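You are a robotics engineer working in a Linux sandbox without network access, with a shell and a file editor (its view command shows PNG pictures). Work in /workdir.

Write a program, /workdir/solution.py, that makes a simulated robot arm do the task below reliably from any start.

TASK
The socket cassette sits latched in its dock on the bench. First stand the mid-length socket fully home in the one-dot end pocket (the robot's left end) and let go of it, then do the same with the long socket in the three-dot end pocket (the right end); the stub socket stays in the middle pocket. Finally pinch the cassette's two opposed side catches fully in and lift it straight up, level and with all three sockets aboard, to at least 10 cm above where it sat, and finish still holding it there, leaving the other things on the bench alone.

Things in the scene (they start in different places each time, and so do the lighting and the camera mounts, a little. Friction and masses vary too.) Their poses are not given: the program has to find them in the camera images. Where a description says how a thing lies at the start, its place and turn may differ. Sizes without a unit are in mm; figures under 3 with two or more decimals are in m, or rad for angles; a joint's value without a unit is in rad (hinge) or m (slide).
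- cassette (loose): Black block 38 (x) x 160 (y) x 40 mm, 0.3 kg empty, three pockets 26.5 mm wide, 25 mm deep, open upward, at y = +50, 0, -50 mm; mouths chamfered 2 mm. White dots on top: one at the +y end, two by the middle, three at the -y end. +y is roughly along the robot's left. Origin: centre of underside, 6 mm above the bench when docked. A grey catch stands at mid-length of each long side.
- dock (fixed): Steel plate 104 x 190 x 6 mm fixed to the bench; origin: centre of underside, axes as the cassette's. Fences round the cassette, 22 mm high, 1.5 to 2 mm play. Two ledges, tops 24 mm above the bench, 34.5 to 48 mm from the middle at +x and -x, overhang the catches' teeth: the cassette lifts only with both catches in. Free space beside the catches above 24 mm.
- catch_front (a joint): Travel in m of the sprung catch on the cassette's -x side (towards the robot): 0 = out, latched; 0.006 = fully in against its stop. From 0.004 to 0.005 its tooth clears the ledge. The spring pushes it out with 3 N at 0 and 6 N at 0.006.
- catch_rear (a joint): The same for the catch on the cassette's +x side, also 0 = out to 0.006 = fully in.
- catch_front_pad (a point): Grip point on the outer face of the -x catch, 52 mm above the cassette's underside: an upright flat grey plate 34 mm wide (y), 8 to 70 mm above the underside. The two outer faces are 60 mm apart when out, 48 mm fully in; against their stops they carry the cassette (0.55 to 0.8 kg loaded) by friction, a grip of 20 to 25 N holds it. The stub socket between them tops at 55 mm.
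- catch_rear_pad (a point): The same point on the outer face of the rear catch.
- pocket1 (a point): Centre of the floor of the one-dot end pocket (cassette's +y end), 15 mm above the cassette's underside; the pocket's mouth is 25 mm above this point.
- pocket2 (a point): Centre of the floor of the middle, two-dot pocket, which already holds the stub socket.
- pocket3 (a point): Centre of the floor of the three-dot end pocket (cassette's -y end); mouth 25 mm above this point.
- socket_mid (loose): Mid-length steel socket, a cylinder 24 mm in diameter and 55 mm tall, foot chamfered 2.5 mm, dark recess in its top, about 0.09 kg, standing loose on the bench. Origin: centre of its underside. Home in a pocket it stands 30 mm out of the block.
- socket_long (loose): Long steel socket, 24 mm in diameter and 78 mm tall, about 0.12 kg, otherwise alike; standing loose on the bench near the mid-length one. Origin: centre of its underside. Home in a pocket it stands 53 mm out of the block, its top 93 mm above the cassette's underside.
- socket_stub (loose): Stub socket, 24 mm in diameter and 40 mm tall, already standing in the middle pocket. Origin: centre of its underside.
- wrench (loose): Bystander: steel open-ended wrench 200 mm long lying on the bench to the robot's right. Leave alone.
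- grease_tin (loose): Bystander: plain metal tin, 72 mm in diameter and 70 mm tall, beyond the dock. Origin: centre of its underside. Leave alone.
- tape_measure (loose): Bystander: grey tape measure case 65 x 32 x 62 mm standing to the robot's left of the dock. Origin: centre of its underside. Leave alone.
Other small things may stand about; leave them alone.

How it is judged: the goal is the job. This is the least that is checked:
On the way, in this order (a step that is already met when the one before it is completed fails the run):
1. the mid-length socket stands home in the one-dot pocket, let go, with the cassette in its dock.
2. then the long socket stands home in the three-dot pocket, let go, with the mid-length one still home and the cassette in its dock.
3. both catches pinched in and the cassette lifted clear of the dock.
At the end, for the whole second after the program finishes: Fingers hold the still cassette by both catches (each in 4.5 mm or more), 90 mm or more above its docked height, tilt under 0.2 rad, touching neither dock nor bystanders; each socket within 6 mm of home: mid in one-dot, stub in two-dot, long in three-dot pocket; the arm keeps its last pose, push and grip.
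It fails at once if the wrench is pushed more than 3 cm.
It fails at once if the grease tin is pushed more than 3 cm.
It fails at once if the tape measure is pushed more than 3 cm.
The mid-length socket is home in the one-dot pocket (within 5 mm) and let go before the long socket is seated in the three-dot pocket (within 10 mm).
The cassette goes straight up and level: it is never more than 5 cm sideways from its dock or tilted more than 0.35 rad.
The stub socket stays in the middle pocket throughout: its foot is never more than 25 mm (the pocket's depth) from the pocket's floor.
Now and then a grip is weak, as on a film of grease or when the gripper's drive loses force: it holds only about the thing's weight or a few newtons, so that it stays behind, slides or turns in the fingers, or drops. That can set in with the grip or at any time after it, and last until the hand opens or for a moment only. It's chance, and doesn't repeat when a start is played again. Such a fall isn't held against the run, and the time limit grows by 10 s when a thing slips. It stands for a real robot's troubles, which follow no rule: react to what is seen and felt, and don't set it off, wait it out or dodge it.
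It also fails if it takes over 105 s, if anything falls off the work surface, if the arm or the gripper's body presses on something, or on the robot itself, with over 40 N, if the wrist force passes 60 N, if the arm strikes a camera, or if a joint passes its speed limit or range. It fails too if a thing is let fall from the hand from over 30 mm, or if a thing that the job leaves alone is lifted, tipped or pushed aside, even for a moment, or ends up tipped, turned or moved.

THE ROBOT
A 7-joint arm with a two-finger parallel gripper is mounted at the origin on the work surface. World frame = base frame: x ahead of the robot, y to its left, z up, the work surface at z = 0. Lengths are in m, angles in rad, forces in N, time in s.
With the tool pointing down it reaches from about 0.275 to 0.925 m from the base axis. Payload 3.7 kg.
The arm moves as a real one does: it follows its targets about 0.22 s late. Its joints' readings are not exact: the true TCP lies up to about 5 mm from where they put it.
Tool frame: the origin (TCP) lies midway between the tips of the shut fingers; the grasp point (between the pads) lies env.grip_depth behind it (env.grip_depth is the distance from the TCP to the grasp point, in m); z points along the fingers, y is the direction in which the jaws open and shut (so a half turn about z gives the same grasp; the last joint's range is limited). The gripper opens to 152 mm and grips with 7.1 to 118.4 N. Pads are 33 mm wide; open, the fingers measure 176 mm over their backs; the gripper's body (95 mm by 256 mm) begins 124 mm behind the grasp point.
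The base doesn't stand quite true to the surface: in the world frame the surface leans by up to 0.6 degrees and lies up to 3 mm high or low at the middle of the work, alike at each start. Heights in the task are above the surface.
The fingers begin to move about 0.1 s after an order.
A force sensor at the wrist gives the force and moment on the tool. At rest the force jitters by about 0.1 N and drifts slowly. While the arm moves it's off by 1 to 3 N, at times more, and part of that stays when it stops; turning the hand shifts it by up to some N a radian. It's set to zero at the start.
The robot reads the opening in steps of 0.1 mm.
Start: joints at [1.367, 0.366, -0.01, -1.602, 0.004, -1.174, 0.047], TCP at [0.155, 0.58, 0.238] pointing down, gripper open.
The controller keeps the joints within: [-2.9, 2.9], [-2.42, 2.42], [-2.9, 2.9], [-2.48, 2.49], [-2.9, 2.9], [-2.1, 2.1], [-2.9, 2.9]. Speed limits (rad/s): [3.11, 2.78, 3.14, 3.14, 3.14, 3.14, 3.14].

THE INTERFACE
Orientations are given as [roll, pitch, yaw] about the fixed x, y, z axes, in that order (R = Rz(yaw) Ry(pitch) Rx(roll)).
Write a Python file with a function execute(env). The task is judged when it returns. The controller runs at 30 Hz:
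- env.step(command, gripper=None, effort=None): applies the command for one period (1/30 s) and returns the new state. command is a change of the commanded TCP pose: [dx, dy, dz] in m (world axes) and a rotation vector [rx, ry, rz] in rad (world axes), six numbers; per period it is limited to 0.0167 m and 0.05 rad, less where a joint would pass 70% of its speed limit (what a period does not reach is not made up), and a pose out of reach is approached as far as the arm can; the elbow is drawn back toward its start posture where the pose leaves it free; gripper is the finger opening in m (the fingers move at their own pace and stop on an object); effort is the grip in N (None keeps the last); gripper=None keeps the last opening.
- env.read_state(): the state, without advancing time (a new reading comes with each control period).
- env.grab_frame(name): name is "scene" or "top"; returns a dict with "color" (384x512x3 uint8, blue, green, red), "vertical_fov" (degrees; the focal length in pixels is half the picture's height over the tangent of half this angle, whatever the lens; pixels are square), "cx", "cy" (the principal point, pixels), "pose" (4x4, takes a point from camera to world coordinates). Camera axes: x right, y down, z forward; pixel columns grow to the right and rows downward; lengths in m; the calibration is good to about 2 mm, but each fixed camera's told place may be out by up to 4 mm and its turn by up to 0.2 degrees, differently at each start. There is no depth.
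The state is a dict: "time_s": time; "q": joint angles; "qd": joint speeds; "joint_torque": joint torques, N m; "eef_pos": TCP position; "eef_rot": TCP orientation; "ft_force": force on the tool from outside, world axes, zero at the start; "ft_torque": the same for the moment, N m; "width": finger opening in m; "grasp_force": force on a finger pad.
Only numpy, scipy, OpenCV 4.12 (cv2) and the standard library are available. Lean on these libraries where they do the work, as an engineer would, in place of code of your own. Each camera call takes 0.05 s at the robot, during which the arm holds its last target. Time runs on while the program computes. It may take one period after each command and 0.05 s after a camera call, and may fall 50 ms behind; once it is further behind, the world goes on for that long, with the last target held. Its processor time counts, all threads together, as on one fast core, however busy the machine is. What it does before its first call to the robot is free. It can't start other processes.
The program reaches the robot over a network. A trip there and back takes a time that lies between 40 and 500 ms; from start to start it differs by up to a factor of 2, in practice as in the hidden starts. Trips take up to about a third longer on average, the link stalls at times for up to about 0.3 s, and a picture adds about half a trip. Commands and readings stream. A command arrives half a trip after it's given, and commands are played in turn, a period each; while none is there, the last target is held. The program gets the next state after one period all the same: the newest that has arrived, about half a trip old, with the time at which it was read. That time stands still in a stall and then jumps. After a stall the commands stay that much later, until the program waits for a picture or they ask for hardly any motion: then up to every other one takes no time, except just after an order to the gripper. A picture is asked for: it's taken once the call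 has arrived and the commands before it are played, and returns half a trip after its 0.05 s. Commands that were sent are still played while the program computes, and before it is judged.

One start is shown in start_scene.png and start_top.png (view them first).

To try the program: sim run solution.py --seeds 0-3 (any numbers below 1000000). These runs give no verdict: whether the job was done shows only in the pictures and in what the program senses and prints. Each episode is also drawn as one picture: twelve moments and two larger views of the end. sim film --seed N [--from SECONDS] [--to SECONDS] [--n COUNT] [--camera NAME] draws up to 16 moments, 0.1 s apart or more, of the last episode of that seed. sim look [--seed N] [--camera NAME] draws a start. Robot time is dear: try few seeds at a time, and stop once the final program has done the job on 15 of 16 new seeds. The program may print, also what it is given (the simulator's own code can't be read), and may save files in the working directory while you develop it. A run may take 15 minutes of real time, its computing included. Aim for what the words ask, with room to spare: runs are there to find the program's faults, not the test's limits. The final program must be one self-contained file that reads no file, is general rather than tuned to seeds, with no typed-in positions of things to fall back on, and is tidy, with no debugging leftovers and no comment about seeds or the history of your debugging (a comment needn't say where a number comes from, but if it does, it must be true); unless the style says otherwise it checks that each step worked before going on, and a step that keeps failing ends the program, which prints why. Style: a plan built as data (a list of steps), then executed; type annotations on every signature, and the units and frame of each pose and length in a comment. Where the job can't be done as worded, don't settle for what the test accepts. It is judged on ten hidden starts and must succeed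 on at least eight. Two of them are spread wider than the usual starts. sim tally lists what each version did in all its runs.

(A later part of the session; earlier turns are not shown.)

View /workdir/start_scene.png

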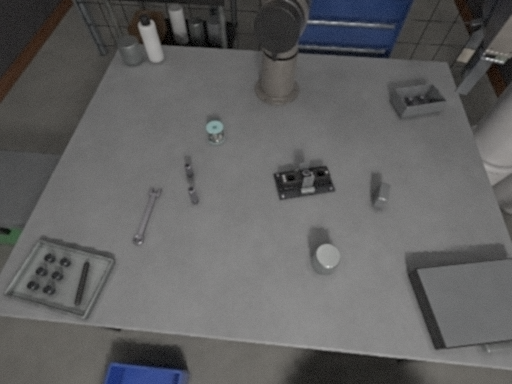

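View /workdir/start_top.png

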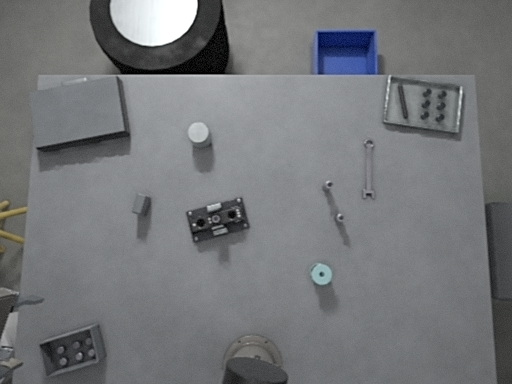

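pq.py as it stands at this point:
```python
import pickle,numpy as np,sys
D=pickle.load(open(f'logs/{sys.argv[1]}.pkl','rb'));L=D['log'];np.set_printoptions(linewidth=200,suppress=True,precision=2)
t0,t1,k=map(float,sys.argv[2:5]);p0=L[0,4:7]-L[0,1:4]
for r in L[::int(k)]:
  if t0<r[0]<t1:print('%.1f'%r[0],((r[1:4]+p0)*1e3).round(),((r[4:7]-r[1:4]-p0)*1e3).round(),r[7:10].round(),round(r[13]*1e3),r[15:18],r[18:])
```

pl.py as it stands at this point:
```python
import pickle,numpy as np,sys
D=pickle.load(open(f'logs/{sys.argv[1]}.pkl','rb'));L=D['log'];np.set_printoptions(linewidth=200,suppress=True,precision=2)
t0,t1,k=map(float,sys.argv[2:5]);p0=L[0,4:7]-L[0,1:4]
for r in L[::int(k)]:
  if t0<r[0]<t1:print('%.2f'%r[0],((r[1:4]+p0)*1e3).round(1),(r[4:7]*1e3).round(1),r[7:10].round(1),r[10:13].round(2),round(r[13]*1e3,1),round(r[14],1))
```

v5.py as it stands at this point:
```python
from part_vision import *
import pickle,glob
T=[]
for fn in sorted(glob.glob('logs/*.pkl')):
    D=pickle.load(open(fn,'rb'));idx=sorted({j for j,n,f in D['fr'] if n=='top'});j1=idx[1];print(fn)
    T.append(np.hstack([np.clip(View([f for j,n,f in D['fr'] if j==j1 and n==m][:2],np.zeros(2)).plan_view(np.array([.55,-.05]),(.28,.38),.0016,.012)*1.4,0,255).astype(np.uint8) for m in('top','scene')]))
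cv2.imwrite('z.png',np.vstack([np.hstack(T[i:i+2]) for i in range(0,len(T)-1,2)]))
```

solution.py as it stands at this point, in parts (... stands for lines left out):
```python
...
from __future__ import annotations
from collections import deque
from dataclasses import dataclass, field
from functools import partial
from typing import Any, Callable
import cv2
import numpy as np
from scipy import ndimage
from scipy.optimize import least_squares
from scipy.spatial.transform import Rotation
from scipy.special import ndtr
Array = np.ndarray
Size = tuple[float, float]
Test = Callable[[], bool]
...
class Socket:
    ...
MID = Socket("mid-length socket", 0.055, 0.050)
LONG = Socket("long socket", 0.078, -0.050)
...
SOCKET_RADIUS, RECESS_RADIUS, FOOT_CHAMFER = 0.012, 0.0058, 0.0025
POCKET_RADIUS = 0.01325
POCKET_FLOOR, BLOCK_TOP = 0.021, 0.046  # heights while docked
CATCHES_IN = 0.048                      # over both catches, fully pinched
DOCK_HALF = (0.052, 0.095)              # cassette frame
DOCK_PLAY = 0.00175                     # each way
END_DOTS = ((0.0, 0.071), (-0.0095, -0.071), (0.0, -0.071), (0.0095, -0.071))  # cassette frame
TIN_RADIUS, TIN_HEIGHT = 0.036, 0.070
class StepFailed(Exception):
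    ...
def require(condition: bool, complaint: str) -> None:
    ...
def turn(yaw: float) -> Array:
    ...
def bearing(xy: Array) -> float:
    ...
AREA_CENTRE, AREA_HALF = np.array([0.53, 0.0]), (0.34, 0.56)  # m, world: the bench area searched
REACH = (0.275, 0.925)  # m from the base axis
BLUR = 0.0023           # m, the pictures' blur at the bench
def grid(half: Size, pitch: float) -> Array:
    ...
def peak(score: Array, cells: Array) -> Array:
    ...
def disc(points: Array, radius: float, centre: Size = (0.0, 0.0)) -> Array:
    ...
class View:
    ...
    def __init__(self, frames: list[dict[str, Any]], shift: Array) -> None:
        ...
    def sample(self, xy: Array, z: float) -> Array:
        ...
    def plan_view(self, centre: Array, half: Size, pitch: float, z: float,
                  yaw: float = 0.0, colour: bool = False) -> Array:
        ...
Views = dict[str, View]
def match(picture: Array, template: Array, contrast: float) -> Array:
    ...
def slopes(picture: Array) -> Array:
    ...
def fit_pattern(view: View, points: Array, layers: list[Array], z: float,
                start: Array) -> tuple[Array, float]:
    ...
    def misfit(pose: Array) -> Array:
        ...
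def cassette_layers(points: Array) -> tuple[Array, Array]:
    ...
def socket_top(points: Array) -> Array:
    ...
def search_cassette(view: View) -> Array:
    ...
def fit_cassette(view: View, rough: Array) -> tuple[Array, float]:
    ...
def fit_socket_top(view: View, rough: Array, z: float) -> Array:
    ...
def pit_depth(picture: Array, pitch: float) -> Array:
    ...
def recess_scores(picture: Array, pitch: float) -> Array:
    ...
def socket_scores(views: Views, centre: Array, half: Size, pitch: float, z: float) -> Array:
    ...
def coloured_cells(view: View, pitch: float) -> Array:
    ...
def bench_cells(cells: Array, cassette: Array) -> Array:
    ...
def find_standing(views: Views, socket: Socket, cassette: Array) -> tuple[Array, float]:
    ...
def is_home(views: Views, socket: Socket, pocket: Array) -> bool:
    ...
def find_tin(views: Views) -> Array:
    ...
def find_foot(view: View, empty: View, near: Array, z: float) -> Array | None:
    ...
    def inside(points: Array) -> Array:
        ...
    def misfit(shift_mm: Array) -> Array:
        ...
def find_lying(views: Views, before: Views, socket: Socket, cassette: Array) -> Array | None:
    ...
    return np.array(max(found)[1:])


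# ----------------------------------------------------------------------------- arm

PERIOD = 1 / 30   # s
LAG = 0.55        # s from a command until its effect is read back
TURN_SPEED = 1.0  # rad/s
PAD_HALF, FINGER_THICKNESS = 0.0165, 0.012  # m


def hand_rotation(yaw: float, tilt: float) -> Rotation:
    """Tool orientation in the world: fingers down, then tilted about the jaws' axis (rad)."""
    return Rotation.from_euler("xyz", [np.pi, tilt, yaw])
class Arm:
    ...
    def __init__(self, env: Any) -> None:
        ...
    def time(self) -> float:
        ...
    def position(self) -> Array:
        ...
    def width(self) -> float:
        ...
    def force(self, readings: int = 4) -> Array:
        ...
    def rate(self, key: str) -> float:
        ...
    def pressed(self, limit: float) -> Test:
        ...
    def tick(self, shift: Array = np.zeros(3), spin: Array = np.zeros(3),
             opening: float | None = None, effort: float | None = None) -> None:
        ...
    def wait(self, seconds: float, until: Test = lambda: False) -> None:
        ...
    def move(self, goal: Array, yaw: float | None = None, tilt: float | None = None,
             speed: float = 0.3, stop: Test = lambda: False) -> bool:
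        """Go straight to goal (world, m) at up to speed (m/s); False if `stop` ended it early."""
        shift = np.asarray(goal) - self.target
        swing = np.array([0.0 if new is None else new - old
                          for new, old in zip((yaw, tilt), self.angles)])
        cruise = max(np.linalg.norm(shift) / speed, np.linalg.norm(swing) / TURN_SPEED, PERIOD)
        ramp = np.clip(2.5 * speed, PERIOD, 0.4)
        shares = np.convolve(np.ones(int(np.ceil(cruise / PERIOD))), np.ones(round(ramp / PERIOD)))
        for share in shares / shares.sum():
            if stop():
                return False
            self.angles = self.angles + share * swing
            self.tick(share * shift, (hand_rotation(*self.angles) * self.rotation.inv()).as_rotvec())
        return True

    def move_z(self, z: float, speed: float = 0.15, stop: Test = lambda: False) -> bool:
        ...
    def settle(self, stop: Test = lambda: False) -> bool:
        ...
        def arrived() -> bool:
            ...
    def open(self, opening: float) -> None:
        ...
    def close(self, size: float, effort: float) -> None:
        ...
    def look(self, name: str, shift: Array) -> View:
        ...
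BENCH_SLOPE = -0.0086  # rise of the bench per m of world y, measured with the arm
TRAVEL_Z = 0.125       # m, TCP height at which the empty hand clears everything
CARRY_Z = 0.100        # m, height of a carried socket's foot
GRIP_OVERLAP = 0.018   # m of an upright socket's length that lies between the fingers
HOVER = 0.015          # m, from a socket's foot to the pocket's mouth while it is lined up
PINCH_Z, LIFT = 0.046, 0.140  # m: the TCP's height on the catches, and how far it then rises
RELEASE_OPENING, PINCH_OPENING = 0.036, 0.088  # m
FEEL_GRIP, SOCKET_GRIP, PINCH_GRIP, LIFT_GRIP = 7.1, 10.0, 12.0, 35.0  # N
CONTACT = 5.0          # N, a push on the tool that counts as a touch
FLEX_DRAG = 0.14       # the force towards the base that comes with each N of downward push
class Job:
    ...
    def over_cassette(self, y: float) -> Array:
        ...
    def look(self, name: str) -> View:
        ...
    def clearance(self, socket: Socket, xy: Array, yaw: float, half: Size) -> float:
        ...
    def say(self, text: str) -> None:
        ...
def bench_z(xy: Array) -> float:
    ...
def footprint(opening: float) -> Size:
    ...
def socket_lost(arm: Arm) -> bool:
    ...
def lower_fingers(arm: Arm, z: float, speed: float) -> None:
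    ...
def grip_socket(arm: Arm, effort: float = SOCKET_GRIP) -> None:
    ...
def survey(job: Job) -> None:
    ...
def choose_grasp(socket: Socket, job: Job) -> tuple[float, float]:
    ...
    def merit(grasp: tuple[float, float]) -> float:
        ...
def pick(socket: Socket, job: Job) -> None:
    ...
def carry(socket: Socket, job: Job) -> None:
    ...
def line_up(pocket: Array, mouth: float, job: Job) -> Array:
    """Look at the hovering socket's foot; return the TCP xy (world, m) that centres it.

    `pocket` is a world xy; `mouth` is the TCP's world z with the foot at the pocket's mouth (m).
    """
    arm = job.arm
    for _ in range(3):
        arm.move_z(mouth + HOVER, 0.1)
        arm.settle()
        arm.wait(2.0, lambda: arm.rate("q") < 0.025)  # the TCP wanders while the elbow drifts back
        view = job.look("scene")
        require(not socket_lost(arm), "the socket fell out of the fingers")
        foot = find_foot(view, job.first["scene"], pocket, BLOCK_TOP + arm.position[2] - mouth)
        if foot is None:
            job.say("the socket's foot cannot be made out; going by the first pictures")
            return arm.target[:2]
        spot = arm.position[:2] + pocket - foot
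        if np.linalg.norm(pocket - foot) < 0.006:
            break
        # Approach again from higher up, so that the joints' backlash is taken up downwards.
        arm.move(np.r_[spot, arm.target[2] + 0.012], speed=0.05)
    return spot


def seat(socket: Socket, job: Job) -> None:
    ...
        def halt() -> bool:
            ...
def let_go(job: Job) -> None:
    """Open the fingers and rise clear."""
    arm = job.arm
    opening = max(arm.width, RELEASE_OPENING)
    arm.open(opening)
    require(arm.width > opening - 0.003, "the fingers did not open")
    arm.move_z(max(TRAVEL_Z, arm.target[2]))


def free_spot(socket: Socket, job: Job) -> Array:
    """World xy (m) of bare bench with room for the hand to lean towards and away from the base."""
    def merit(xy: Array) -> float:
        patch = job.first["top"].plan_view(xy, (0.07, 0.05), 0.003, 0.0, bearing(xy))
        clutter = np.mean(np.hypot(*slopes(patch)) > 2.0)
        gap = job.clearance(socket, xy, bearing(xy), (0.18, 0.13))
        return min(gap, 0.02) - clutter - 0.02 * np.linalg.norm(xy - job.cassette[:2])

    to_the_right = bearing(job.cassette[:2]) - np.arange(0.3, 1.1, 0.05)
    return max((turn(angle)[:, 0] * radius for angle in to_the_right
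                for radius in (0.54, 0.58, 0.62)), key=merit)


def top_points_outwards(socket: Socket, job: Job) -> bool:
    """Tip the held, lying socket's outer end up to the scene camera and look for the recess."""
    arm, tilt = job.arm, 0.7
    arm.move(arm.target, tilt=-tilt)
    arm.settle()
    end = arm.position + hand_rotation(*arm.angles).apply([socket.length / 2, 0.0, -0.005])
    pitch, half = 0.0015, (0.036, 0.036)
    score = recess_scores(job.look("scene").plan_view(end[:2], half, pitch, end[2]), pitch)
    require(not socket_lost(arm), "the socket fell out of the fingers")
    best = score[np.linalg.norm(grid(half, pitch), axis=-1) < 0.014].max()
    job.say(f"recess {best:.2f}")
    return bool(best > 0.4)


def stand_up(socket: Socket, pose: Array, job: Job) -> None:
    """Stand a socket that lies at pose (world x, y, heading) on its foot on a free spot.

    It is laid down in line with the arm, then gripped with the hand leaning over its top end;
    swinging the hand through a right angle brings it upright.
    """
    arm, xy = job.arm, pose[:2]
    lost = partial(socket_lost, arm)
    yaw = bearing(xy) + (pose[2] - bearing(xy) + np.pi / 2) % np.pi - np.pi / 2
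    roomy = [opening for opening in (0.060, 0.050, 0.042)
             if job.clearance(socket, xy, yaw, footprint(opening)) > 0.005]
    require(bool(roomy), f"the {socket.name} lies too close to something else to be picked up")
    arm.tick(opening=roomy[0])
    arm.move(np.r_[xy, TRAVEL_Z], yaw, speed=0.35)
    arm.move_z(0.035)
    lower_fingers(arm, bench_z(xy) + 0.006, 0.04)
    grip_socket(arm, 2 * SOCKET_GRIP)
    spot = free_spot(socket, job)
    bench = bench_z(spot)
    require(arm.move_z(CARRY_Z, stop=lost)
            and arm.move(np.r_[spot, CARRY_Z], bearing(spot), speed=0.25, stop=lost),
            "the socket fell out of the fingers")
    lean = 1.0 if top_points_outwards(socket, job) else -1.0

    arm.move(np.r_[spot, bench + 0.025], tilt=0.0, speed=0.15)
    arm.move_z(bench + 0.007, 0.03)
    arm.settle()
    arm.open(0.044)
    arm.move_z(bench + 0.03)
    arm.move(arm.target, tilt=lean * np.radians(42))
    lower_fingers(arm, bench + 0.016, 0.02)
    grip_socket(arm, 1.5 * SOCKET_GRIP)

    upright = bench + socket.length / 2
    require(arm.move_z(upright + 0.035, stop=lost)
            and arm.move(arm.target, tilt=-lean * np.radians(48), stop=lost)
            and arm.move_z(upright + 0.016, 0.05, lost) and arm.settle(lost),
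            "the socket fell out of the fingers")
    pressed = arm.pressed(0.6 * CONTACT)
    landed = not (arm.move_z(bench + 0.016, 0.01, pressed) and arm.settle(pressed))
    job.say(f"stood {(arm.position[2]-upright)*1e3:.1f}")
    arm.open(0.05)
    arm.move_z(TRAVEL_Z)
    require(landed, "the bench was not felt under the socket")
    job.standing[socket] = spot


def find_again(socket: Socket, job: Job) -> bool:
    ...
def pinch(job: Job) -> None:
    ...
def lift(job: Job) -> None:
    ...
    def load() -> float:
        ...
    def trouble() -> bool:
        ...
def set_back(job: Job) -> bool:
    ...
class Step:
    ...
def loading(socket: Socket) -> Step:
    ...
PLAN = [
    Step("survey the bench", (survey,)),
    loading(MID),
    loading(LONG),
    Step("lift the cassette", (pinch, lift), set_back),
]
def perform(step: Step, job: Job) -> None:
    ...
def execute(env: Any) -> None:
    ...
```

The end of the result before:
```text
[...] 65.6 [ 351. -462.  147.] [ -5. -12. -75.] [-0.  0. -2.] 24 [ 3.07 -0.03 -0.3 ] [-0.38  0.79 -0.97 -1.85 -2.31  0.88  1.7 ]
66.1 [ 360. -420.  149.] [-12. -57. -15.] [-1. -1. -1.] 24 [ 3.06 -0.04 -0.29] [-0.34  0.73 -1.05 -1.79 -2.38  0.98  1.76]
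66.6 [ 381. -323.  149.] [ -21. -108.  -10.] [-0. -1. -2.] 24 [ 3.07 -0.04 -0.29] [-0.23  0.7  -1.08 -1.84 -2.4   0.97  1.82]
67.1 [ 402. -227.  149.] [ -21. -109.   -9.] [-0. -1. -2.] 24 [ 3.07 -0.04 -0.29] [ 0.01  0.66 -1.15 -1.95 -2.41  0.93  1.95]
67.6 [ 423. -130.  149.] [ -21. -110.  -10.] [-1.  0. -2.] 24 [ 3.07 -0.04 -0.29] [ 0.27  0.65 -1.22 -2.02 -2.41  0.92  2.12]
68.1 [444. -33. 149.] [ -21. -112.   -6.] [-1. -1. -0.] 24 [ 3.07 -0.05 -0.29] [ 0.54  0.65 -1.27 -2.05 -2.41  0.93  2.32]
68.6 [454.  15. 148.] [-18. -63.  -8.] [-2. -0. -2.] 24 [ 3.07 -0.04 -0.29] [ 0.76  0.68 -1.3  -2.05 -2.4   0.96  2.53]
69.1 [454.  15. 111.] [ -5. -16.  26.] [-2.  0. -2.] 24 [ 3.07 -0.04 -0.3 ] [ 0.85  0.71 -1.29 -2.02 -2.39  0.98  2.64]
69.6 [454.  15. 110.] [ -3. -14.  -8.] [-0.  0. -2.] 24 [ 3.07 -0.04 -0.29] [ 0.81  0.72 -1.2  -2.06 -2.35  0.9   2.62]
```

```bash
cd /workdir; python3 - <<'E'
s=open('solution.py').read()
def rep(a,b):
    global s
    assert s.count(a)==1,a
    s=s.replace(a,b)
rep('''to lean towards and away from the base."""
    def merit(xy: Array) -> float:
        patch = job.first["top"].plan_view(xy, (0.07, 0.05), 0.003, 0.0, bearing(xy))''','''to lean to either side."""
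    def merit(xy: Array) -> float:
        patch = job.first["top"].plan_view(xy, (0.05, 0.07), 0.003, 0.0, bearing(xy))''')
rep("bearing(xy), (0.18, 0.13))","bearing(xy), (0.13, 0.18))")
rep("bearing(job.cassette[:2]) - np.arange(0.3, 1.1, 0.05)","min(bearing(job.cassette[:2]), 0.1) - np.arange(0.3, 0.8, 0.05)")
rep("(0.54, 0.58, 0.62)","(0.48, 0.52, 0.56, 0.60)")
rep("def top_points_outwards","def top_points_left")
rep("if top_points_outwards","if top_points_left")
rep("socket's outer end up","socket's left end up")
rep("It is laid down in line with the arm, then gripped with the hand leaning over its top end;\n    swinging","It is laid down across the arm's plane, then gripped with the hand leaning over its top end;\n    swinging")
rep("(pose[2] - bearing(xy) + np.pi / 2) % np.pi - np.pi / 2","(pose[2] - bearing(xy) + 0.8) % np.pi - 0.8")
rep("CARRY_Z], bearing(spot), speed","CARRY_Z], bearing(spot) + np.pi / 2, speed")
rep("TURN_SPEED = 1.0  # rad/s","TURN_SPEEDS = (1.0, 0.7)  # rad/s: yaw and tilt")
rep("np.linalg.norm(swing) / TURN_SPEED,","np.linalg.norm(swing / TURN_SPEEDS),")
rep("arm, tilt = job.arm, 0.7\n    arm.move(arm.target, tilt=-tilt)","arm = job.arm\n    arm.move(arm.target, tilt=-0.6)")
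rep("lower_fingers(arm, bench + 0.016, 0.02)","lower_fingers(arm, bench + 0.015, 0.02)")
open('solution.py','w').write(s)
E
cat solution.py part_rec.py > dev.py; (cat dev.py; echo "SALT=1;WHEN=(42,80)"; cat part_inj.py) > inj.py; rm logs/*; sim run inj.py --seeds 21,22,24,27 | grep -v "done: surv\|drawn\|printed"
```

```text
seed 21: ran (85.77 s, 0.45 s of it while the program computed)
  peaks (forces smoothed over 0.04 s; joint_speed as a share of its limit): {'wrist_N': 26.36, 'joint_speed': 0.53}
    INJECT 0 68
     11.1 s  load the mid-length socket: the socket fell out of the fingers
     16.4 s  the mid-length socket has fallen over
     27.6 s  recess 0.77
     41.9 s  stood 1.5
     57.5 s  the mid-length socket touched down 25 mm below the pocket's mouth
     58.8 s  done: load the mid-length socket
     71.0 s  the long socket touched down 25 mm below the pocket's mouth
     72.2 s  done: load the long socket
     83.8 s  holding 6.6 N with the fingers 45.2 mm apart
     83.8 s  done: lift the cassette
    log 85727247
seed 22: ran (64.39 s, 0.39 s of it while the program computed)
  peaks (forces smoothed over 0.04 s; joint_speed as a share of its limit): {'wrist_N': 33.78, 'joint_speed': 0.3}
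     10.2 s  load the mid-length socket: the socket fell out of the fingers
    INJECT 0 61
     33.5 s  the mid-length socket touched down 25 mm below the pocket's mouth
     34.9 s  done: load the mid-length socket
     47.1 s  the long socket touched down 25 mm below the pocket's mouth
     48.3 s  done: load the long socket
     62.1 s  holding 7.2 N with the fingers 45.3 mm apart
     62.1 s  done: lift the cassette
    log 23235917
seed 24: ran (94.0 s, 0.42 s of it while the program computed)
  peaks (forces smoothed over 0.04 s; joint_speed as a share of its limit): {'wrist_N': 31.24, 'joint_speed': 0.5}
     16.4 s  the mid-length socket touched down 25 mm below the pocket's mouth
     17.8 s  done: load the mid-length socket
    INJECT 1 60
     25.0 s  load the long socket: the socket fell out of the fingers
     31.4 s  the long socket has fallen over
     44.7 s  recess 0.78
     60.6 s  stood -8.5
     78.6 s  the long socket touched down 25 mm below the pocket's mouth
     79.7 s  done: load the long socket
     91.7 s  holding 7.0 N with the fingers 45.2 mm apart
     91.7 s  done: lift the cassette
    log 93565540
seed 27: ran (92.16 s, 0.52 s of it while the program computed)
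  peaks (forces smoothed over 0.04 s; joint_speed as a share of its limit): {'wrist_N': 31.88, 'joint_speed': 0.53}
     16.8 s  the mid-length socket touched down 25 mm below the pocket's mouth
     18.1 s  done: load the mid-length socket
    INJECT 1 50
     26.7 s  load the long socket: the socket fell out of the fingers
     31.8 s  the long socket has fallen over
     43.9 s  recess 0.71
     58.7 s  stood -2.7
     77.1 s  the long socket touched down 27 mm below the pocket's mouth
     78.3 s  done: load the long socket
     90.1 s  holding 6.0 N with the fingers 45.2 mm apart
     90.1 s  done: lift the cassette
    log 51564319
4 run
```

```bash
cd /workdir; cat > pk.py <<'E'
import pickle,glob,numpy as np
np.set_printoptions(precision=1,suppress=True)
for fn in sorted(glob.glob('logs/*.pkl')):
    L=pickle.load(open(fn,'rb'))['log'];f=np.linalg.norm(L[:,7:10],axis=1);i=f.argmax();c=(L[:,13]>.043)&(L[:,14]>5)
    print(fn,'%.1f s'%L[i,0],L[i,7:10],'w %.0f'%(L[i,13]*1e3),'| cassette max lateral %.1f  down %.1f'%(np.hypot(L[c,7],L[c,8]).max(),L[c,9].min()) if c.any() else '')
E
python3 pk.py; mkdir -p logs_b; cp logs/* logs_b/
(sed 's/% np.pi - 0.8$/% np.pi - 0.8 - np.pi/' dev.py; echo "SALT=1;WHEN=(42,80)"; cat part_inj.py) > inj2.py; rm logs/*; sim run inj2.py --seeds 21,24,23 | grep -v "done: surv\|drawn\|printed"; python3 pk.py
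cat > v7.py <<'E'
import pickle,glob
from solution import *
T=[]
for fn in sorted(glob.glob('logs_b/*.pkl'))+sorted(glob.glob('logs/*.pkl')):
    D=pickle.load(open(fn,'rb'));L=D['log'];row=[]
    def crop(i,m,p,r=30):
        v=View([f for j,n,f in D['fr'] if j==i and n==m][:2],np.zeros(2));q=v.matrix@np.r_[p,1]
        return cv2.resize(np.clip(cv2.getRectSubPix(v.grey,(2*r,2*r),tuple(q[:2]/q[2]))*1.4,0,255).astype(np.uint8),(360,360),interpolation=cv2.INTER_CUBIC)
    for i in sorted({j for j,n,f in D['fr']})[1:]:
        if abs(L[i-1,16])>.4:row=[crop(i,'scene',L[i-1,4:7])]
    if row:T.append(np.vstack(row+[crop(i,m,L[-1,4:7],55) for m in('top','scene')]))
cv2.imwrite('z.png',np.hstack(T))
E
python3 v7.py
```

View /workdir/z.png

```text
logs/23235917.pkl 58.3 s [-13.1   5.1  59.9] w 46 | cassette max lateral 14.1  down -8.1
logs/51564319.pkl 86.3 s [-5.1  1.8 31.3] w 46 | cassette max lateral 7.5  down -6.9
logs/85727247.pkl 79.9 s [-8.4  2.6 56.3] w 46 | cassette max lateral 8.8  down -8.0
logs/93565540.pkl 60.9 s [-4.4 -3.1 30.9] w 23 | cassette max lateral 11.0  down -10.9
seed 21: ran (59.32 s, 0.37 s of it while the program computed)
  peaks (forces smoothed over 0.04 s; joint_speed as a share of its limit): {'wrist_N': 26.61, 'joint_speed': 0.28}
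      9.2 s  load the mid-length socket: the socket slipped out of the fingers
    INJECT 0 68
     31.1 s  the mid-length socket touched down 25 mm below the pocket's mouth
     32.4 s  done: load the mid-length socket
     44.6 s  the long socket touched down 25 mm below the pocket's mouth
     45.7 s  done: load the long socket
     57.3 s  holding 6.4 N with the fingers 45.2 mm apart
     57.3 s  done: lift the cassette
    log 85727247
seed 24: ran (100.01 s, 0.47 s of it while the program computed)
  peaks (forces smoothed over 0.04 s; joint_speed as a share of its limit): {'wrist_N': 28.64, 'joint_speed': 0.33}
     16.4 s  the mid-length socket touched down 25 mm below the pocket's mouth
     17.8 s  done: load the mid-length socket
    INJECT 1 60
     25.0 s  load the long socket: the socket fell out of the fingers
     31.4 s  the long socket has fallen over
     50.2 s  recess 0.00
     65.7 s  stood -11.8
     83.8 s  the long socket touched down 26 mm below the pocket's mouth
     84.9 s  done: load the long socket
     97.7 s  holding 7.0 N with the fingers 45.2 mm apart
     97.7 s  done: lift the cassette
    log 93565540
seed 23: ran (18.31 s, 0.39 s of it while the program computed)
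  peaks (forces smoothed over 0.04 s; joint_speed as a share of its limit): {'wrist_N': 3.36, 'joint_speed': 0.23}
    INJECT 0 67
     10.8 s  load the mid-length socket: the socket fell out of the fingers
     16.2 s  giving up, could not load the mid-length socket: the mid-length socket is nowhere to be seen on the open bench
    log 30643862
3 run
logs/30643862.pkl 13.3 s [ 0.9 -4.6  0.1] w 36 
logs/85727247.pkl 53.5 s [-5.3  2.3 27.5] w 46 | cassette max lateral 5.7  down -7.8
logs/93565540.pkl 66.0 s [ 1.4  6.9 28. ] w 23 | cassette max lateral 7.7  down -9.7
```

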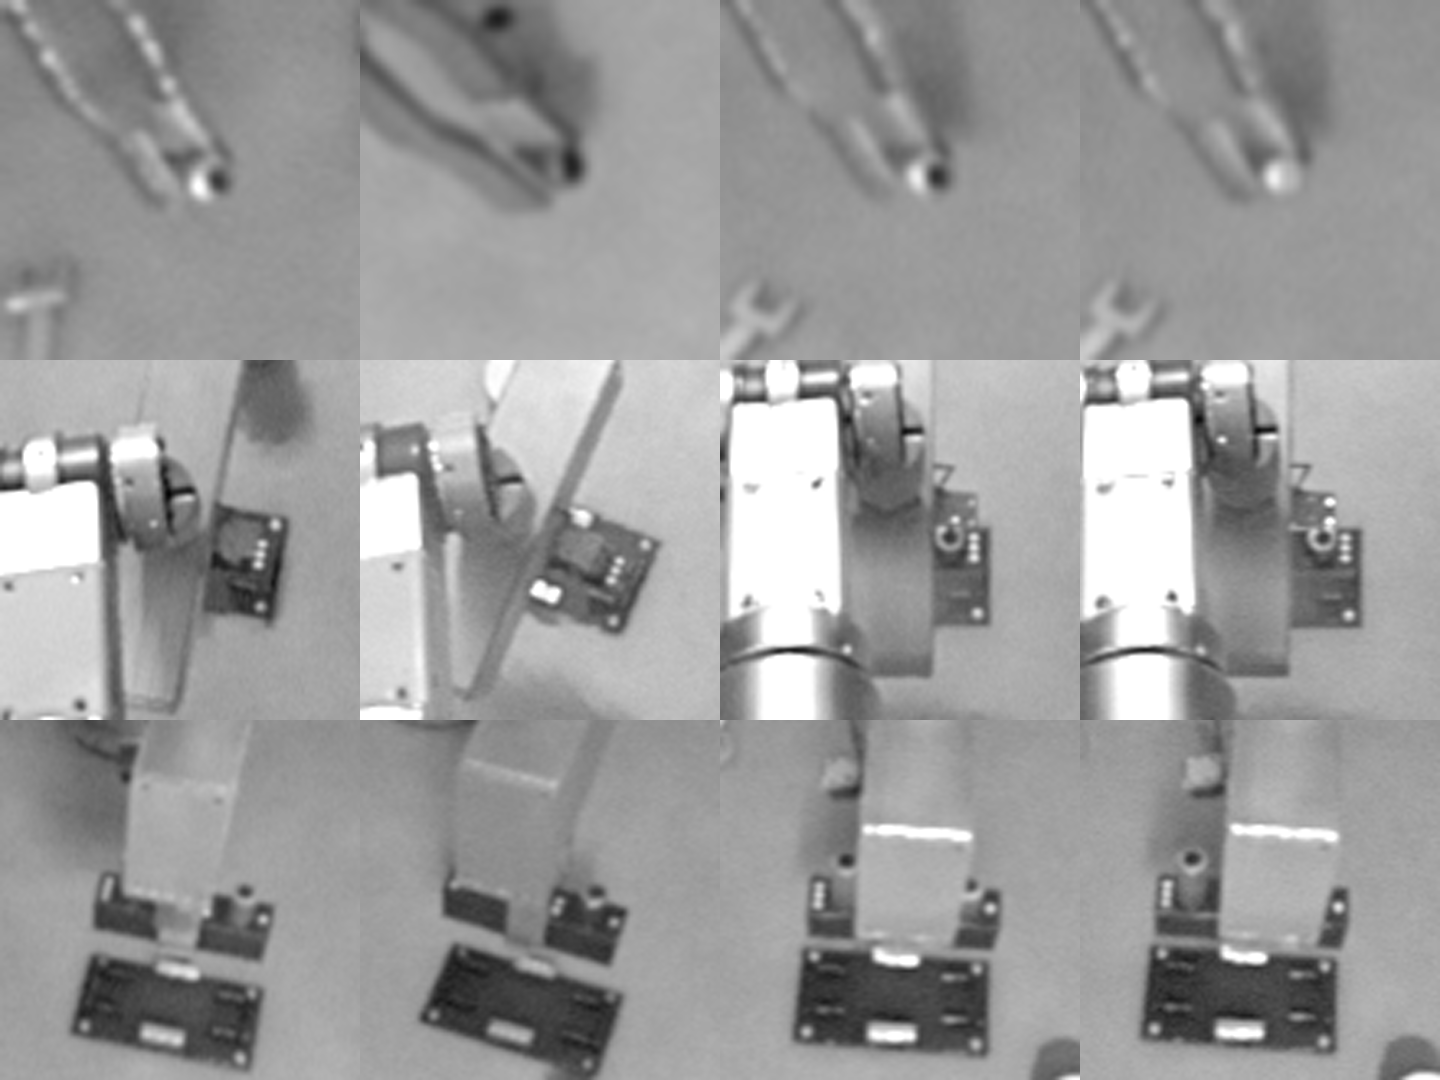

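```bash
cd /workdir; python3 pq.py 93565540 31 100 40; cp logs_b/93565540.pkl logs/b.pkl; python3 pq.py b 68 94 40; cp logs_b/23235917.pkl logs/c.pkl;  python3 pl.py c 54 59.3 3; python3 pl.py c 58.1 58.6 1
```

```text
31.7 [155. 579. 238.] [0. 1. 1.] [-0.  0. -0.] 36 [ 3.14 -0.    1.31] [ 1.17  0.33  0.25 -1.66 -0.09 -1.17  0.14]
33.0 [218. 384. 212.] [-25.  84.  10.] [0. 1. 0.] 60 [3.14 0.   0.62] [ 1.23  0.22  0.01 -1.84 -0.   -1.08  0.62]
34.3 [289. 165. 184.] [-28.  87.  11.] [ 0. -0.  0.] 60 [ 3.14  0.   -0.7 ] [ 1.14  0.06 -0.3  -2.12  0.02 -0.97  1.54]
35.7 [359. -55. 155.] [-31.  86.  11.] [ 0. -1. -1.] 60 [ 3.13 -0.   -2.02] [ 0.72  0.09 -0.53 -2.18  0.06 -0.89  2.17]
37.0 [ 429. -269.  127.] [-23.  83.  11.] [ 1. -1.  1.] 60 [3.14 0.   2.93] [ 0.13  0.39 -0.62 -1.96  0.3  -0.88  2.71]
38.3 [ 433. -282.   30.] [ 1. -0. 33.] [-0.  0. -1.] 60 [ 3.14 -0.    2.37] [-0.    0.71 -0.78 -1.82  0.64 -0.88  2.82]
39.7 [ 433. -282.    8.] [0. 0. 1.] [ 0. -0. -0.] 60 [ 3.14 -0.    2.37] [-0.05  0.77 -0.72 -1.86  0.71 -0.78  2.76]
41.0 [ 433. -282.    9.] [0. 0. 0.] [ 0.  0. -1.] 24 [-3.14 -0.    2.37] [-0.05  0.77 -0.72 -1.86  0.71 -0.78  2.76]
42.3 [ 431. -285.  100.] [ 2.  3. -4.] [ 0.  0. -1.] 24 [ 3.14 -0.    2.37] [ 0.04  0.69 -0.85 -1.79  0.63 -0.95  2.83]
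43.7 [ 422. -299.  100.] [7. 5. 5.] [-0.  1. -2.] 24 [-3.14 -0.   -2.86] [-0.2   0.5  -0.46 -1.86  0.28 -0.85  2.06]
45.0 [ 412. -314.  100.] [7. 5. 4.] [ 1.  1. -1.] 24 [ 3.14 -0.   -1.61] [-0.51  0.39 -0.08 -1.94  0.04 -0.81  1.  ]
46.3 [ 402. -328.  100.] [7. 5. 4.] [ 1.  1. -1.] 24 [ 3.14 -0.   -0.28] [-0.73  0.35  0.15 -1.99 -0.08 -0.8  -0.25]
47.7 [ 398. -334.  100.] [ 4. -1.  4.] [ 1.  0. -1.] 24 [ 3.14 -0.    0.87] [-0.84  0.34  0.26 -2.01 -0.12 -0.8  -1.38]
49.0 [ 398. -334.  100.] [1. 1. 2.] [-0.  1. -1.] 24 [ 3.14 -0.59  0.88] [-1.31  0.5   0.33 -1.9   0.48 -1.02 -2.19]
51.4 [ 398. -334.   28.] [ 2.  1. 26.] [-1. -0. -2.] 24 [-3.13 -0.23  0.87] [-0.91  0.46  0.12 -1.97  0.25 -0.76 -1.86]
52.7 [ 398. -334.   10.] [-0. -1.  1.] [ 0.  0. -1.] 24 [3.14 0.   0.88] [-0.6   0.53 -0.05 -2.01  0.04 -0.6  -1.55]
54.1 [ 398. -334.   33.] [ -1.   2. -10.] [-0.  1.  0.] 44 [-3.14 -0.    0.87] [-0.59  0.51 -0.06 -2.    0.05 -0.64 -1.56]
55.4 [ 398. -334.   29.] [-1. -2.  7.] [-1.  0.  0.] 44 [ 3.14 -0.63  0.88] [-1.29  0.63  0.26 -1.9   0.54 -0.95 -2.32]
56.7 [ 398. -334.   18.] [-1. -1.  1.] [-0.  0. -0.] 44 [ 3.14 -0.73  0.87] [-1.35  0.72  0.27 -1.87  0.59 -0.99 -2.41]
58.1 [ 398. -334.   47.] [  0.   0. -29.] [ 0.  0. -1.] 24 [ 3.14 -0.73  0.87] [-1.33  0.72  0.26 -1.86  0.6  -0.99 -2.42]
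59.4 [ 398. -334.   77.] [ 2. -1.  2.] [ 1. -0. -1.] 23 [-3.14 -0.54  0.87] [-1.17  0.52  0.18 -1.89  0.51 -0.98 -2.22]
60.7 [ 398. -334.   77.] [1. 3. 3.] [ 1.  1. -0.] 23 [3.14 0.37 0.87] [-0.16  0.54 -0.27 -1.94 -0.31 -0.8  -1.04]
62.0 [ 398. -334.   58.] [2. 2. 4.] [ 0.  1. -2.] 23 [3.14 0.84 0.87] [ 0.12  0.85 -0.37 -1.85 -0.53 -1.01 -0.66]
63.4 [ 398. -334.   47.] [1. 1. 7.] [ 0.  1. -2.] 23 [3.14 0.83 0.87] [ 0.1   0.85 -0.34 -1.85 -0.55 -1.   -0.63]
64.7 [ 398. -334.   34.] [0. 0. 6.] [-0.  0. -1.] 23 [3.14 0.84 0.87] [ 0.09  0.87 -0.32 -1.86 -0.56 -0.98 -0.61]
66.0 [ 398. -334.   24.] [-1. -2.  6.] [ 1.  7. 28.] 23 [3.14 0.84 0.87] [ 0.08  0.88 -0.32 -1.86 -0.57 -0.97 -0.59]
67.4 [ 398. -334.  125.] [ -3.   1. -39.] [-0.  1. -1.] 50 [-3.13  0.84  0.88] [ 0.08  0.79 -0.31 -1.86 -0.57 -1.06 -0.65]
68.7 [ 398. -334.  125.] [-4.  2.  2.] [ 0.  1. -1.] 56 [-3.14  0.46  0.48] [-0.2   0.59 -0.26 -1.74 -0.24 -1.14 -0.77]
70.0 [ 398. -334.   80.] [ 2. -0. 30.] [1. 1. 0.] 56 [ 3.14 -0.01  0.  ] [-0.48  0.41 -0.21 -1.91  0.11 -0.82 -0.75]
71.4 [ 398. -334.   63.] [-0.  1. -0.] [0. 0. 0.] 56 [-3.14 -0.    0.  ] [-0.53  0.47 -0.15 -1.96  0.1  -0.73 -0.74]
72.7 [ 398. -334.   79.] [  0.   0. -15.] [ 1.  0. -1.] 25 [ 3.14 -0.    0.  ] [-0.55  0.46 -0.12 -1.96  0.08 -0.72 -0.72]
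74.1 [ 441. -264.  161.] [-41. -67.  -0.] [-1. -1. -2.] 25 [ 3.14 -0.   -0.  ] [-0.54  0.33 -0.11 -1.87  0.05 -0.94 -0.68]
75.4 [577. -40. 161.] [-52. -86.   6.] [ 0.  1. -1.] 25 [ 3.14 -0.01  0.  ] [-0.17  0.33 -0.02 -1.85  0.01 -0.96 -0.19]
76.7 [590. -19. 122.] [ 1. -0.  5.] [-0.  1. -2.] 25 [ 3.14 -0.    0.  ] [ 0.01  0.45  0.01 -1.76 -0.01 -0.93  0.02]
79.0 [600. -14. 122.] [-1.  0.  9.] [ 1.  0. -1.] 25 [3.14 0.   0.  ] [ 0.03  0.46 -0.   -1.74  0.   -0.95  0.02]
81.2 [599. -14. 109.] [1. 0. 9.] [ 0.  0. -2.] 25 [ 3.14 -0.    0.  ] [ 0.04  0.48 -0.01 -1.75  0.01 -0.92  0.02]
82.5 [599. -14.  86.] [ 0.  0. 10.] [ 0.  1. -1.] 25 [ 3.14 -0.    0.  ] [ 0.04  0.5  -0.02 -1.77  0.01 -0.87  0.01]
83.8 [599. -14.  76.] [1. 0. 5.] [-0. -1. 12.] 25 [ 3.14 -0.    0.  ] [ 0.04  0.52 -0.02 -1.78  0.01 -0.84  0.01]
85.2 [599. -14. 125.] [ -1.   1. -14.] [0. 1. 1.] 36 [-3.14  0.    0.  ] [ 0.05  0.48 -0.02 -1.75  0.02 -0.91  0.01]
86.5 [594.  23. 125.] [  6. -13.   4.] [-1.  0. -0.] 88 [ 3.14 -0.    0.67] [-0.01  0.44  0.11 -1.77 -0.06 -0.93 -0.55]
87.9 [592.  36.  82.] [ 4. -2. 36.] [ 0. -0.  1.] 88 [3.13 0.   1.57] [-0.04  0.43  0.21 -1.82 -0.12 -0.9  -1.36]
89.2 [592.  36.  38.] [-0.  0.  2.] [ 0.  0. -0.] 88 [-3.14 -0.    1.57] [ 0.04  0.55  0.1  -1.85 -0.08 -0.75 -1.39]
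90.5 [592.  36.  46.] [0. 0. 0.] [-0. -0. -0.] 88 [-3.14 -0.    1.57] [ 0.07  0.55  0.05 -1.83 -0.04 -0.76 -1.43]
91.9 [592.  36.  46.] [2. 1. 3.] [0. 0. 8.] 55 [ 3.14 -0.    1.57] [ 0.1   0.55  0.02 -1.83 -0.01 -0.76 -1.45]
93.2 [594.  36.  46.] [1. 1. 2.] [-2.  1. 13.] 48 [ 3.14 -0.    1.57] [ 0.11  0.55 -0.   -1.82  0.   -0.77 -1.46]
94.5 [594.  36.  67.] [  1.   1. -16.] [ 7.  0. -9.] 45 [-3.14 -0.    1.57] [ 0.12  0.55 -0.01 -1.81  0.01 -0.78 -1.47]
95.9 [594.  36. 151.] [  0.   1. -47.] [ 1.  1. -7.] 45 [-3.14 -0.    1.57] [ 0.13  0.49 -0.02 -1.77  0.01 -0.89 -1.48]
97.2 [594.  36. 186.] [-0.  0.  0.] [ 0.  0. -7.] 45 [-3.14 -0.    1.57] [ 0.13  0.4  -0.02 -1.68  0.01 -1.06 -1.47]
68.5 [ 403. -327.  160.] [ -5.  -7. -25.] [ 1.  1. -2.] 24 [-3.14 -0.    0.  ] [-0.57  0.35 -0.1  -1.91  0.05 -0.88 -0.69]
69.8 [ 534. -112.  160.] [-51. -84.   3.] [-1.  1. -2.] 24 [ 3.14 -0.01  0.  ] [-0.3   0.31 -0.04 -1.89  0.01 -0.94 -0.34]
71.2 [590. -19. 121.] [-2.  0. 36.] [-2.  1. -1.] 24 [3.14 0.   0.01] [-0.    0.41  0.03 -1.74 -0.01 -0.99  0.03]
73.4 [590. -25. 125.] [-2.  5. -3.] [ 0.  1. -1.] 24 [3.14 0.   0.01] [ 0.02  0.45  0.   -1.77 -0.   -0.92  0.01]
75.6 [590. -25. 117.] [0. 0. 5.] [ 0.  0. -2.] 24 [ 3.14 -0.    0.  ] [ 0.02  0.46 -0.01 -1.77  0.01 -0.92 -0.  ]
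76.9 [590. -25.  93.] [ 0.  0. 10.] [ 1.  1. -1.] 24 [ 3.14 -0.    0.  ] [ 0.02  0.48 -0.02 -1.78  0.01 -0.88 -0.  ]
78.2 [590. -25.  78.] [0. 0. 5.] [ 0. -0. -1.] 24 [ 3.14 -0.    0.  ] [ 0.03  0.51 -0.03 -1.8   0.02 -0.84 -0.01]
79.6 [590. -25. 121.] [ -0.   0. -44.] [ 0.  1. -0.] 36 [ 3.14 -0.    0.  ] [ 0.03  0.52 -0.03 -1.8   0.02 -0.82 -0.01]
80.9 [591.  -0. 125.] [  5. -12.   4.] [0. 1. 0.] 88 [ 3.14 -0.01  0.3 ] [ 0.01  0.45  0.03 -1.76 -0.02 -0.93 -0.26]
82.3 [592.  25. 101.] [ 5.  1. 28.] [ 0.  1. -0.] 88 [ 3.13 -0.    1.52] [-0.08  0.42  0.23 -1.8  -0.11 -0.93 -1.32]
83.6 [592.  25.  38.] [ 0.  0. 18.] [-0. -1.  1.] 88 [-3.14 -0.    1.57] [ 0.    0.52  0.13 -1.85 -0.09 -0.78 -1.4 ]
84.9 [592.  25.  46.] [-1.  0. -5.] [ 0.  0. -0.] 88 [-3.14 -0.    1.57] [ 0.05  0.55  0.06 -1.84 -0.05 -0.76 -1.44]
86.3 [592.  25.  46.] [1. 1. 3.] [ 3.  0. -1.] 64 [ 3.14 -0.    1.57] [ 0.08  0.54  0.03 -1.83 -0.02 -0.76 -1.46]
87.6 [592.  25.  48.] [2. 1. 1.] [ 0.  0. 12.] 47 [ 3.14 -0.    1.57] [ 0.09  0.55  0.   -1.82 -0.   -0.76 -1.48]
88.9 [592.  25.  78.] [  2.   1. -18.] [ 10.   0. -10.] 45 [-3.14 -0.    1.57] [ 0.1   0.54 -0.01 -1.81  0.01 -0.8  -1.49]
90.3 [592.  25. 182.] [  0.   1. -37.] [ 0.  0. -8.] 45 [-3.14 -0.    1.57] [ 0.11  0.44 -0.02 -1.73  0.01 -0.97 -1.49]
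91.6 [592.  25. 186.] [0. 0. 1.] [-0.  0. -7.] 45 [-3.14 -0.    1.57] [ 0.11  0.4  -0.02 -1.69  0.01 -1.06 -1.49]
54.03 [587.3  17.3  46. ] [587.9  17.8  46.6] [ 0.2 -0.2  0.1] [-0.02 -0.04  0.02] 88.0 0.0
54.12 [587.3  17.3  46. ] [588.3  17.8  46.8] [ 0.2  0.3 -0.3] [-0.03 -0.03  0.02] 88.0 0.0
54.21 [587.3  17.3  46. ] [588.6  17.9  47. ] [ 0.5  0.1 -0.4] [-0.02 -0.02  0.01] 88.0 0.0
54.32 [587.3  17.3  46. ] [588.8  17.9  47.2] [1.2 0.2 0.9] [-0.01 -0.11  0.01] 87.3 0.0
54.41 [587.3  17.3  46. ] [587.8  17.8  46.9] [ 0.9  0.  -0.1] [-0.01 -0.01  0.01] 83.5 0.0
54.52 [587.3  17.3  46. ] [587.4  17.8  46.7] [ 0.4  0.  -0. ] [-0.02 -0.03  0.01] 78.0 0.0
54.60 [587.3  17.3  46. ] [587.3  17.8  46.7] [ 0.4  0.1 -0.1] [-0.02 -0.03  0.01] 74.1 0.0
54.72 [587.3  17.3  46. ] [587.8  17.9  46.9] [ 4.9  0.8 -0.1] [ 0.05 -1.08  0.04] 68.3 1.6
54.83 [587.3  17.3  46. ] [588.1  17.9  47.1] [ 5.   0.4 -0.3] [ 0.05 -1.27  0.04] 62.4 2.2
54.92 [587.3  17.3  46. ] [588.4  18.   47.3] [6.7 0.6 0.6] [ 0.13 -1.66  0.05] 58.0 2.6
55.01 [587.3  17.3  46. ] [588.7  18.   47.4] [11.7  1.7  4.9] [ 0.44 -3.1   0.1 ] 53.8 7.6
55.12 [587.3  17.3  46. ] [589.   18.   47.5] [ 8.   0.8 -1.7] [ 0.1  -2.27  0.08] 53.2 7.1
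55.23 [587.3  17.3  46. ] [589.1  18.   47.5] [ 8.8  1.  -0.3] [ 0.17 -2.38  0.07] 52.8 7.3
55.33 [587.3  17.3  46. ] [588.7  18.   47.4] [8.5 1.2 0.9] [ 0.18 -2.42  0.08] 53.7 7.1
55.42 [587.7  17.4  46. ] [588.7  18.   47.5] [9.  1.1 0.5] [ 0.15 -2.65  0.09] 53.7 7.1
55.52 [589.6  17.6  46. ] [588.7  18.   47.5] [9.3 0.7 0.2] [ 0.15 -2.7   0.07] 53.7 7.1
55.61 [591.6  17.9  46. ] [588.7  18.   47.5] [ 9.5  0.7 -0.3] [ 0.15 -2.79  0.08] 53.7 7.1
55.73 [591.9  17.9  46. ] [588.7  18.   47.5] [ 9.6  0.9 -0.3] [ 0.14 -2.83  0.09] 53.8 7.1
55.83 [591.9  17.9  46. ] [588.7  18.   47.5] [8.5 0.9 1.5] [ 0.18 -2.39  0.08] 53.7 7.1
55.92 [591.9  17.9  46. ] [588.9  18.   47.4] [8.  1.6 5.2] [ 0.23 -2.26  0.08] 53.5 7.1
56.02 [591.9  17.9  46. ] [589.1  18.1  47.3] [8.1 1.4 6.1] [ 0.23 -2.18  0.09] 53.2 7.1
56.12 [591.9  17.9  46. ] [589.2  18.1  47.2] [7.9 1.3 6.5] [ 0.21 -2.15  0.08] 53.1 7.1
56.23 [591.9  17.9  46. ] [589.3  18.1  47.1] [7.7 0.9 6.5] [ 0.2  -2.11  0.09] 53.0 7.1
56.32 [593.4  18.1  46. ] [589.4  18.1  47. ] [7.6 1.1 6.4] [ 0.21 -2.06  0.08] 52.9 7.1
56.42 [595.2  18.4  46. ] [589.6  18.1  47. ] [7.6 1.1 7.2] [ 0.24 -2.07  0.09] 52.7 7.1
56.50 [596.1  18.5  46. ] [589.7  18.1  46.9] [7.6 1.4 7.1] [ 0.24 -2.04  0.09] 52.7 7.1
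56.63 [596.1  18.5  46. ] [589.8  18.2  46.9] [7.4 1.3 7.3] [ 0.25 -2.    0.1 ] 52.4 7.1
56.72 [596.1  18.5  46. ] [589.9  18.2  46.8] [7.1 1.  8. ] [ 0.27 -1.99  0.09] 52.3 7.1
56.83 [596.1  18.5  46. ] [591.   18.3  47.1] [ 5.1 -0.2 -6.6] [-0.17 -1.51  0.11] 49.9 7.1
56.92 [596.1  18.5  46. ] [591.2  18.5  47.5] [ 3.3  0.4 -7.8] [ 0.   -1.12  0.11] 49.1 7.0
57.02 [596.1  18.5  46. ] [592.3  18.9  48.6] [-0.2  0.2 -7. ] [0.01 0.01 0.01] 47.5 6.9
57.12 [596.1  18.5  46. ] [593.7  18.9  48.8] [ 1.   0.5 -6.4] [ 0.02 -0.11  0.02] 47.5 7.0
57.22 [596.1  18.5  46. ] [594.6  18.9  48. ] [ 0.3  0.3 -6.4] [ 0.02 -0.06  0.03] 47.5 7.0
57.33 [596.1  18.5  46. ] [595.   18.9  47.1] [-0.8  0.8 -1.2] [0.1  0.48 0.02] 47.6 7.1
57.42 [596.1  18.5  46. ] [595.5  19.   47.1] [-2.3  1.2  1.6] [0.18 0.98 0.03] 48.2 7.0
57.52 [596.1  18.5  46. ] [595.7  19.   47.1] [-2.9  0.9  3.2] [0.23 1.09 0.04] 48.5 7.1
57.62 [596.1  18.5  46. ] [595.8  19.   47. ] [-3.   1.5  4.9] [0.26 1.15 0.04] 48.9 7.0
57.73 [596.1  18.5  46. ] [595.4  18.9  47.1] [-4.7  1.9  9.4] [0.36 1.85 0.1 ] 47.3 12.3
57.83 [596.1  18.5  46. ] [595.4  18.9  47. ] [-6.4  1.8 12.2] [0.39 2.03 0.11] 47.4 12.0
57.92 [596.1  18.5  46. ] [595.4  18.9  47. ] [-6.2  2.2 13.7] [0.42 1.96 0.1 ] 47.4 12.0
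58.02 [596.1  18.5  46. ] [595.4  18.9  47. ] [-7.4  2.1 16.3] [0.46 2.33 0.1 ] 47.5 12.0
58.12 [596.1  18.5  47.7] [595.4  18.9  47. ] [-6.8  2.3 17.2] [0.49 2.09 0.11] 47.5 12.0
58.23 [596.1  18.5  49.6] [595.4  18.9  46.9] [-8.1  2.6 19.8] [0.52 2.54 0.09] 47.5 12.0
58.30 [596.1  18.5  51.6] [595.4  18.9  47.1] [-8.4  4.4 37.3] [0.84 3.13 0.06] 46.1 35.4
58.42 [596.1  18.5  53.6] [595.4  18.9  47.2] [-10.    3.4  32.7] [0.77 3.07 0.08] 46.0 35.2
58.52 [596.1  18.5  55.6] [595.3  18.9  47.2] [-6.9  3.6 31.8] [0.84 2.15 0.08] 46.0 35.2
58.62 [596.1  18.5  57.5] [595.4  18.9  47.3] [-4.8  2.1 17.6] [0.55 1.47 0.09] 45.8 35.1
58.73 [596.1  18.5  59.5] [595.3  18.9  47.4] [-1.9  1.9  7.4] [0.39 0.53 0.1 ] 45.5 35.1
58.82 [596.1  18.5  61.5] [595.3  18.9  47.5] [ 0.8  1.2 -1.8] [ 0.21 -0.32  0.1 ] 45.4 35.0
58.92 [596.1  18.5  63.4] [594.1  18.8  48.6] [ 0.4  0.4 -7.7] [ 0.01 -0.01  0.01] 45.3 34.9
59.02 [596.1  18.5  65.4] [593.9  18.6  52.3] [-0.5 -0.4 -6.2] [0.   0.04 0.01] 45.3 34.9
59.12 [596.1  18.5  67.4] [595.4  18.7  56.6] [-1.3  0.1 -6.8] [-0.12  0.52  0.12] 45.3 34.9
59.23 [596.1  18.5  69.4] [595.3  18.7  59.8] [-1.6  0.  -6.7] [-0.08  0.53  0.11] 45.3 34.9
58.12 [596.1  18.5  47.7] [595.4  18.9  47. ] [-6.8  2.3 17.2] [0.49 2.09 0.11] 47.5 12.0
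58.15 [596.1  18.5  48.3] [595.4  18.9  47. ] [-7.3  2.2 18. ] [0.5  2.24 0.1 ] 47.5 12.0
58.19 [596.1  18.5  49. ] [595.4  18.9  46.9] [-8.   2.5 19.1] [0.51 2.41 0.07] 47.5 12.0
58.23 [596.1  18.5  49.6] [595.4  18.9  46.9] [-8.1  2.6 19.8] [0.52 2.54 0.09] 47.5 12.0
58.26 [596.1  18.5  50.3] [595.4  18.9  46.9] [-8.3  2.5 20.4] [0.54 2.66 0.07] 47.5 12.0
58.27 [596.1  18.5  50.9] [595.4  18.9  47. ] [-13.1   5.1  59.9] [1.2  3.53 0.08] 46.0 44.0
58.30 [596.1  18.5  51.6] [595.4  18.9  47.1] [-8.4  4.4 37.3] [0.84 3.13 0.06] 46.1 35.4
58.36 [596.1  18.5  52.3] [595.4  18.9  47.2] [-9.4  3.5 31.6] [0.82 2.9  0.06] 46.0 35.2
58.38 [596.1  18.5  52.9] [595.4  18.9  47.2] [-9.4  3.3 32.3] [0.74 2.97 0.07] 46.0 35.2
58.42 [596.1  18.5  53.6] [595.4  18.9  47.2] [-10.    3.4  32.7] [0.77 3.07 0.08] 46.0 35.2
58.46 [596.1  18.5  54.2] [595.4  18.9  47.2] [-8.1  3.6 31.9] [0.82 2.54 0.08] 46.0 35.2
58.47 [596.1  18.5  54.9] [595.4  18.9  47.2] [-8.   3.9 32.1] [0.82 2.46 0.08] 46.0 35.2
58.52 [596.1  18.5  55.6] [595.3  18.9  47.2] [-6.9  3.6 31.8] [0.84 2.15 0.08] 46.0 35.2
58.55 [596.1  18.5  56.2] [595.4  18.9  47.2] [-7.1  3.2 26.9] [0.72 2.22 0.07] 45.9 35.2
58.59 [596.1  18.5  56.9] [595.4  18.9  47.3] [-5.5  2.6 20.8] [0.6  1.76 0.09] 45.8 35.1
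```

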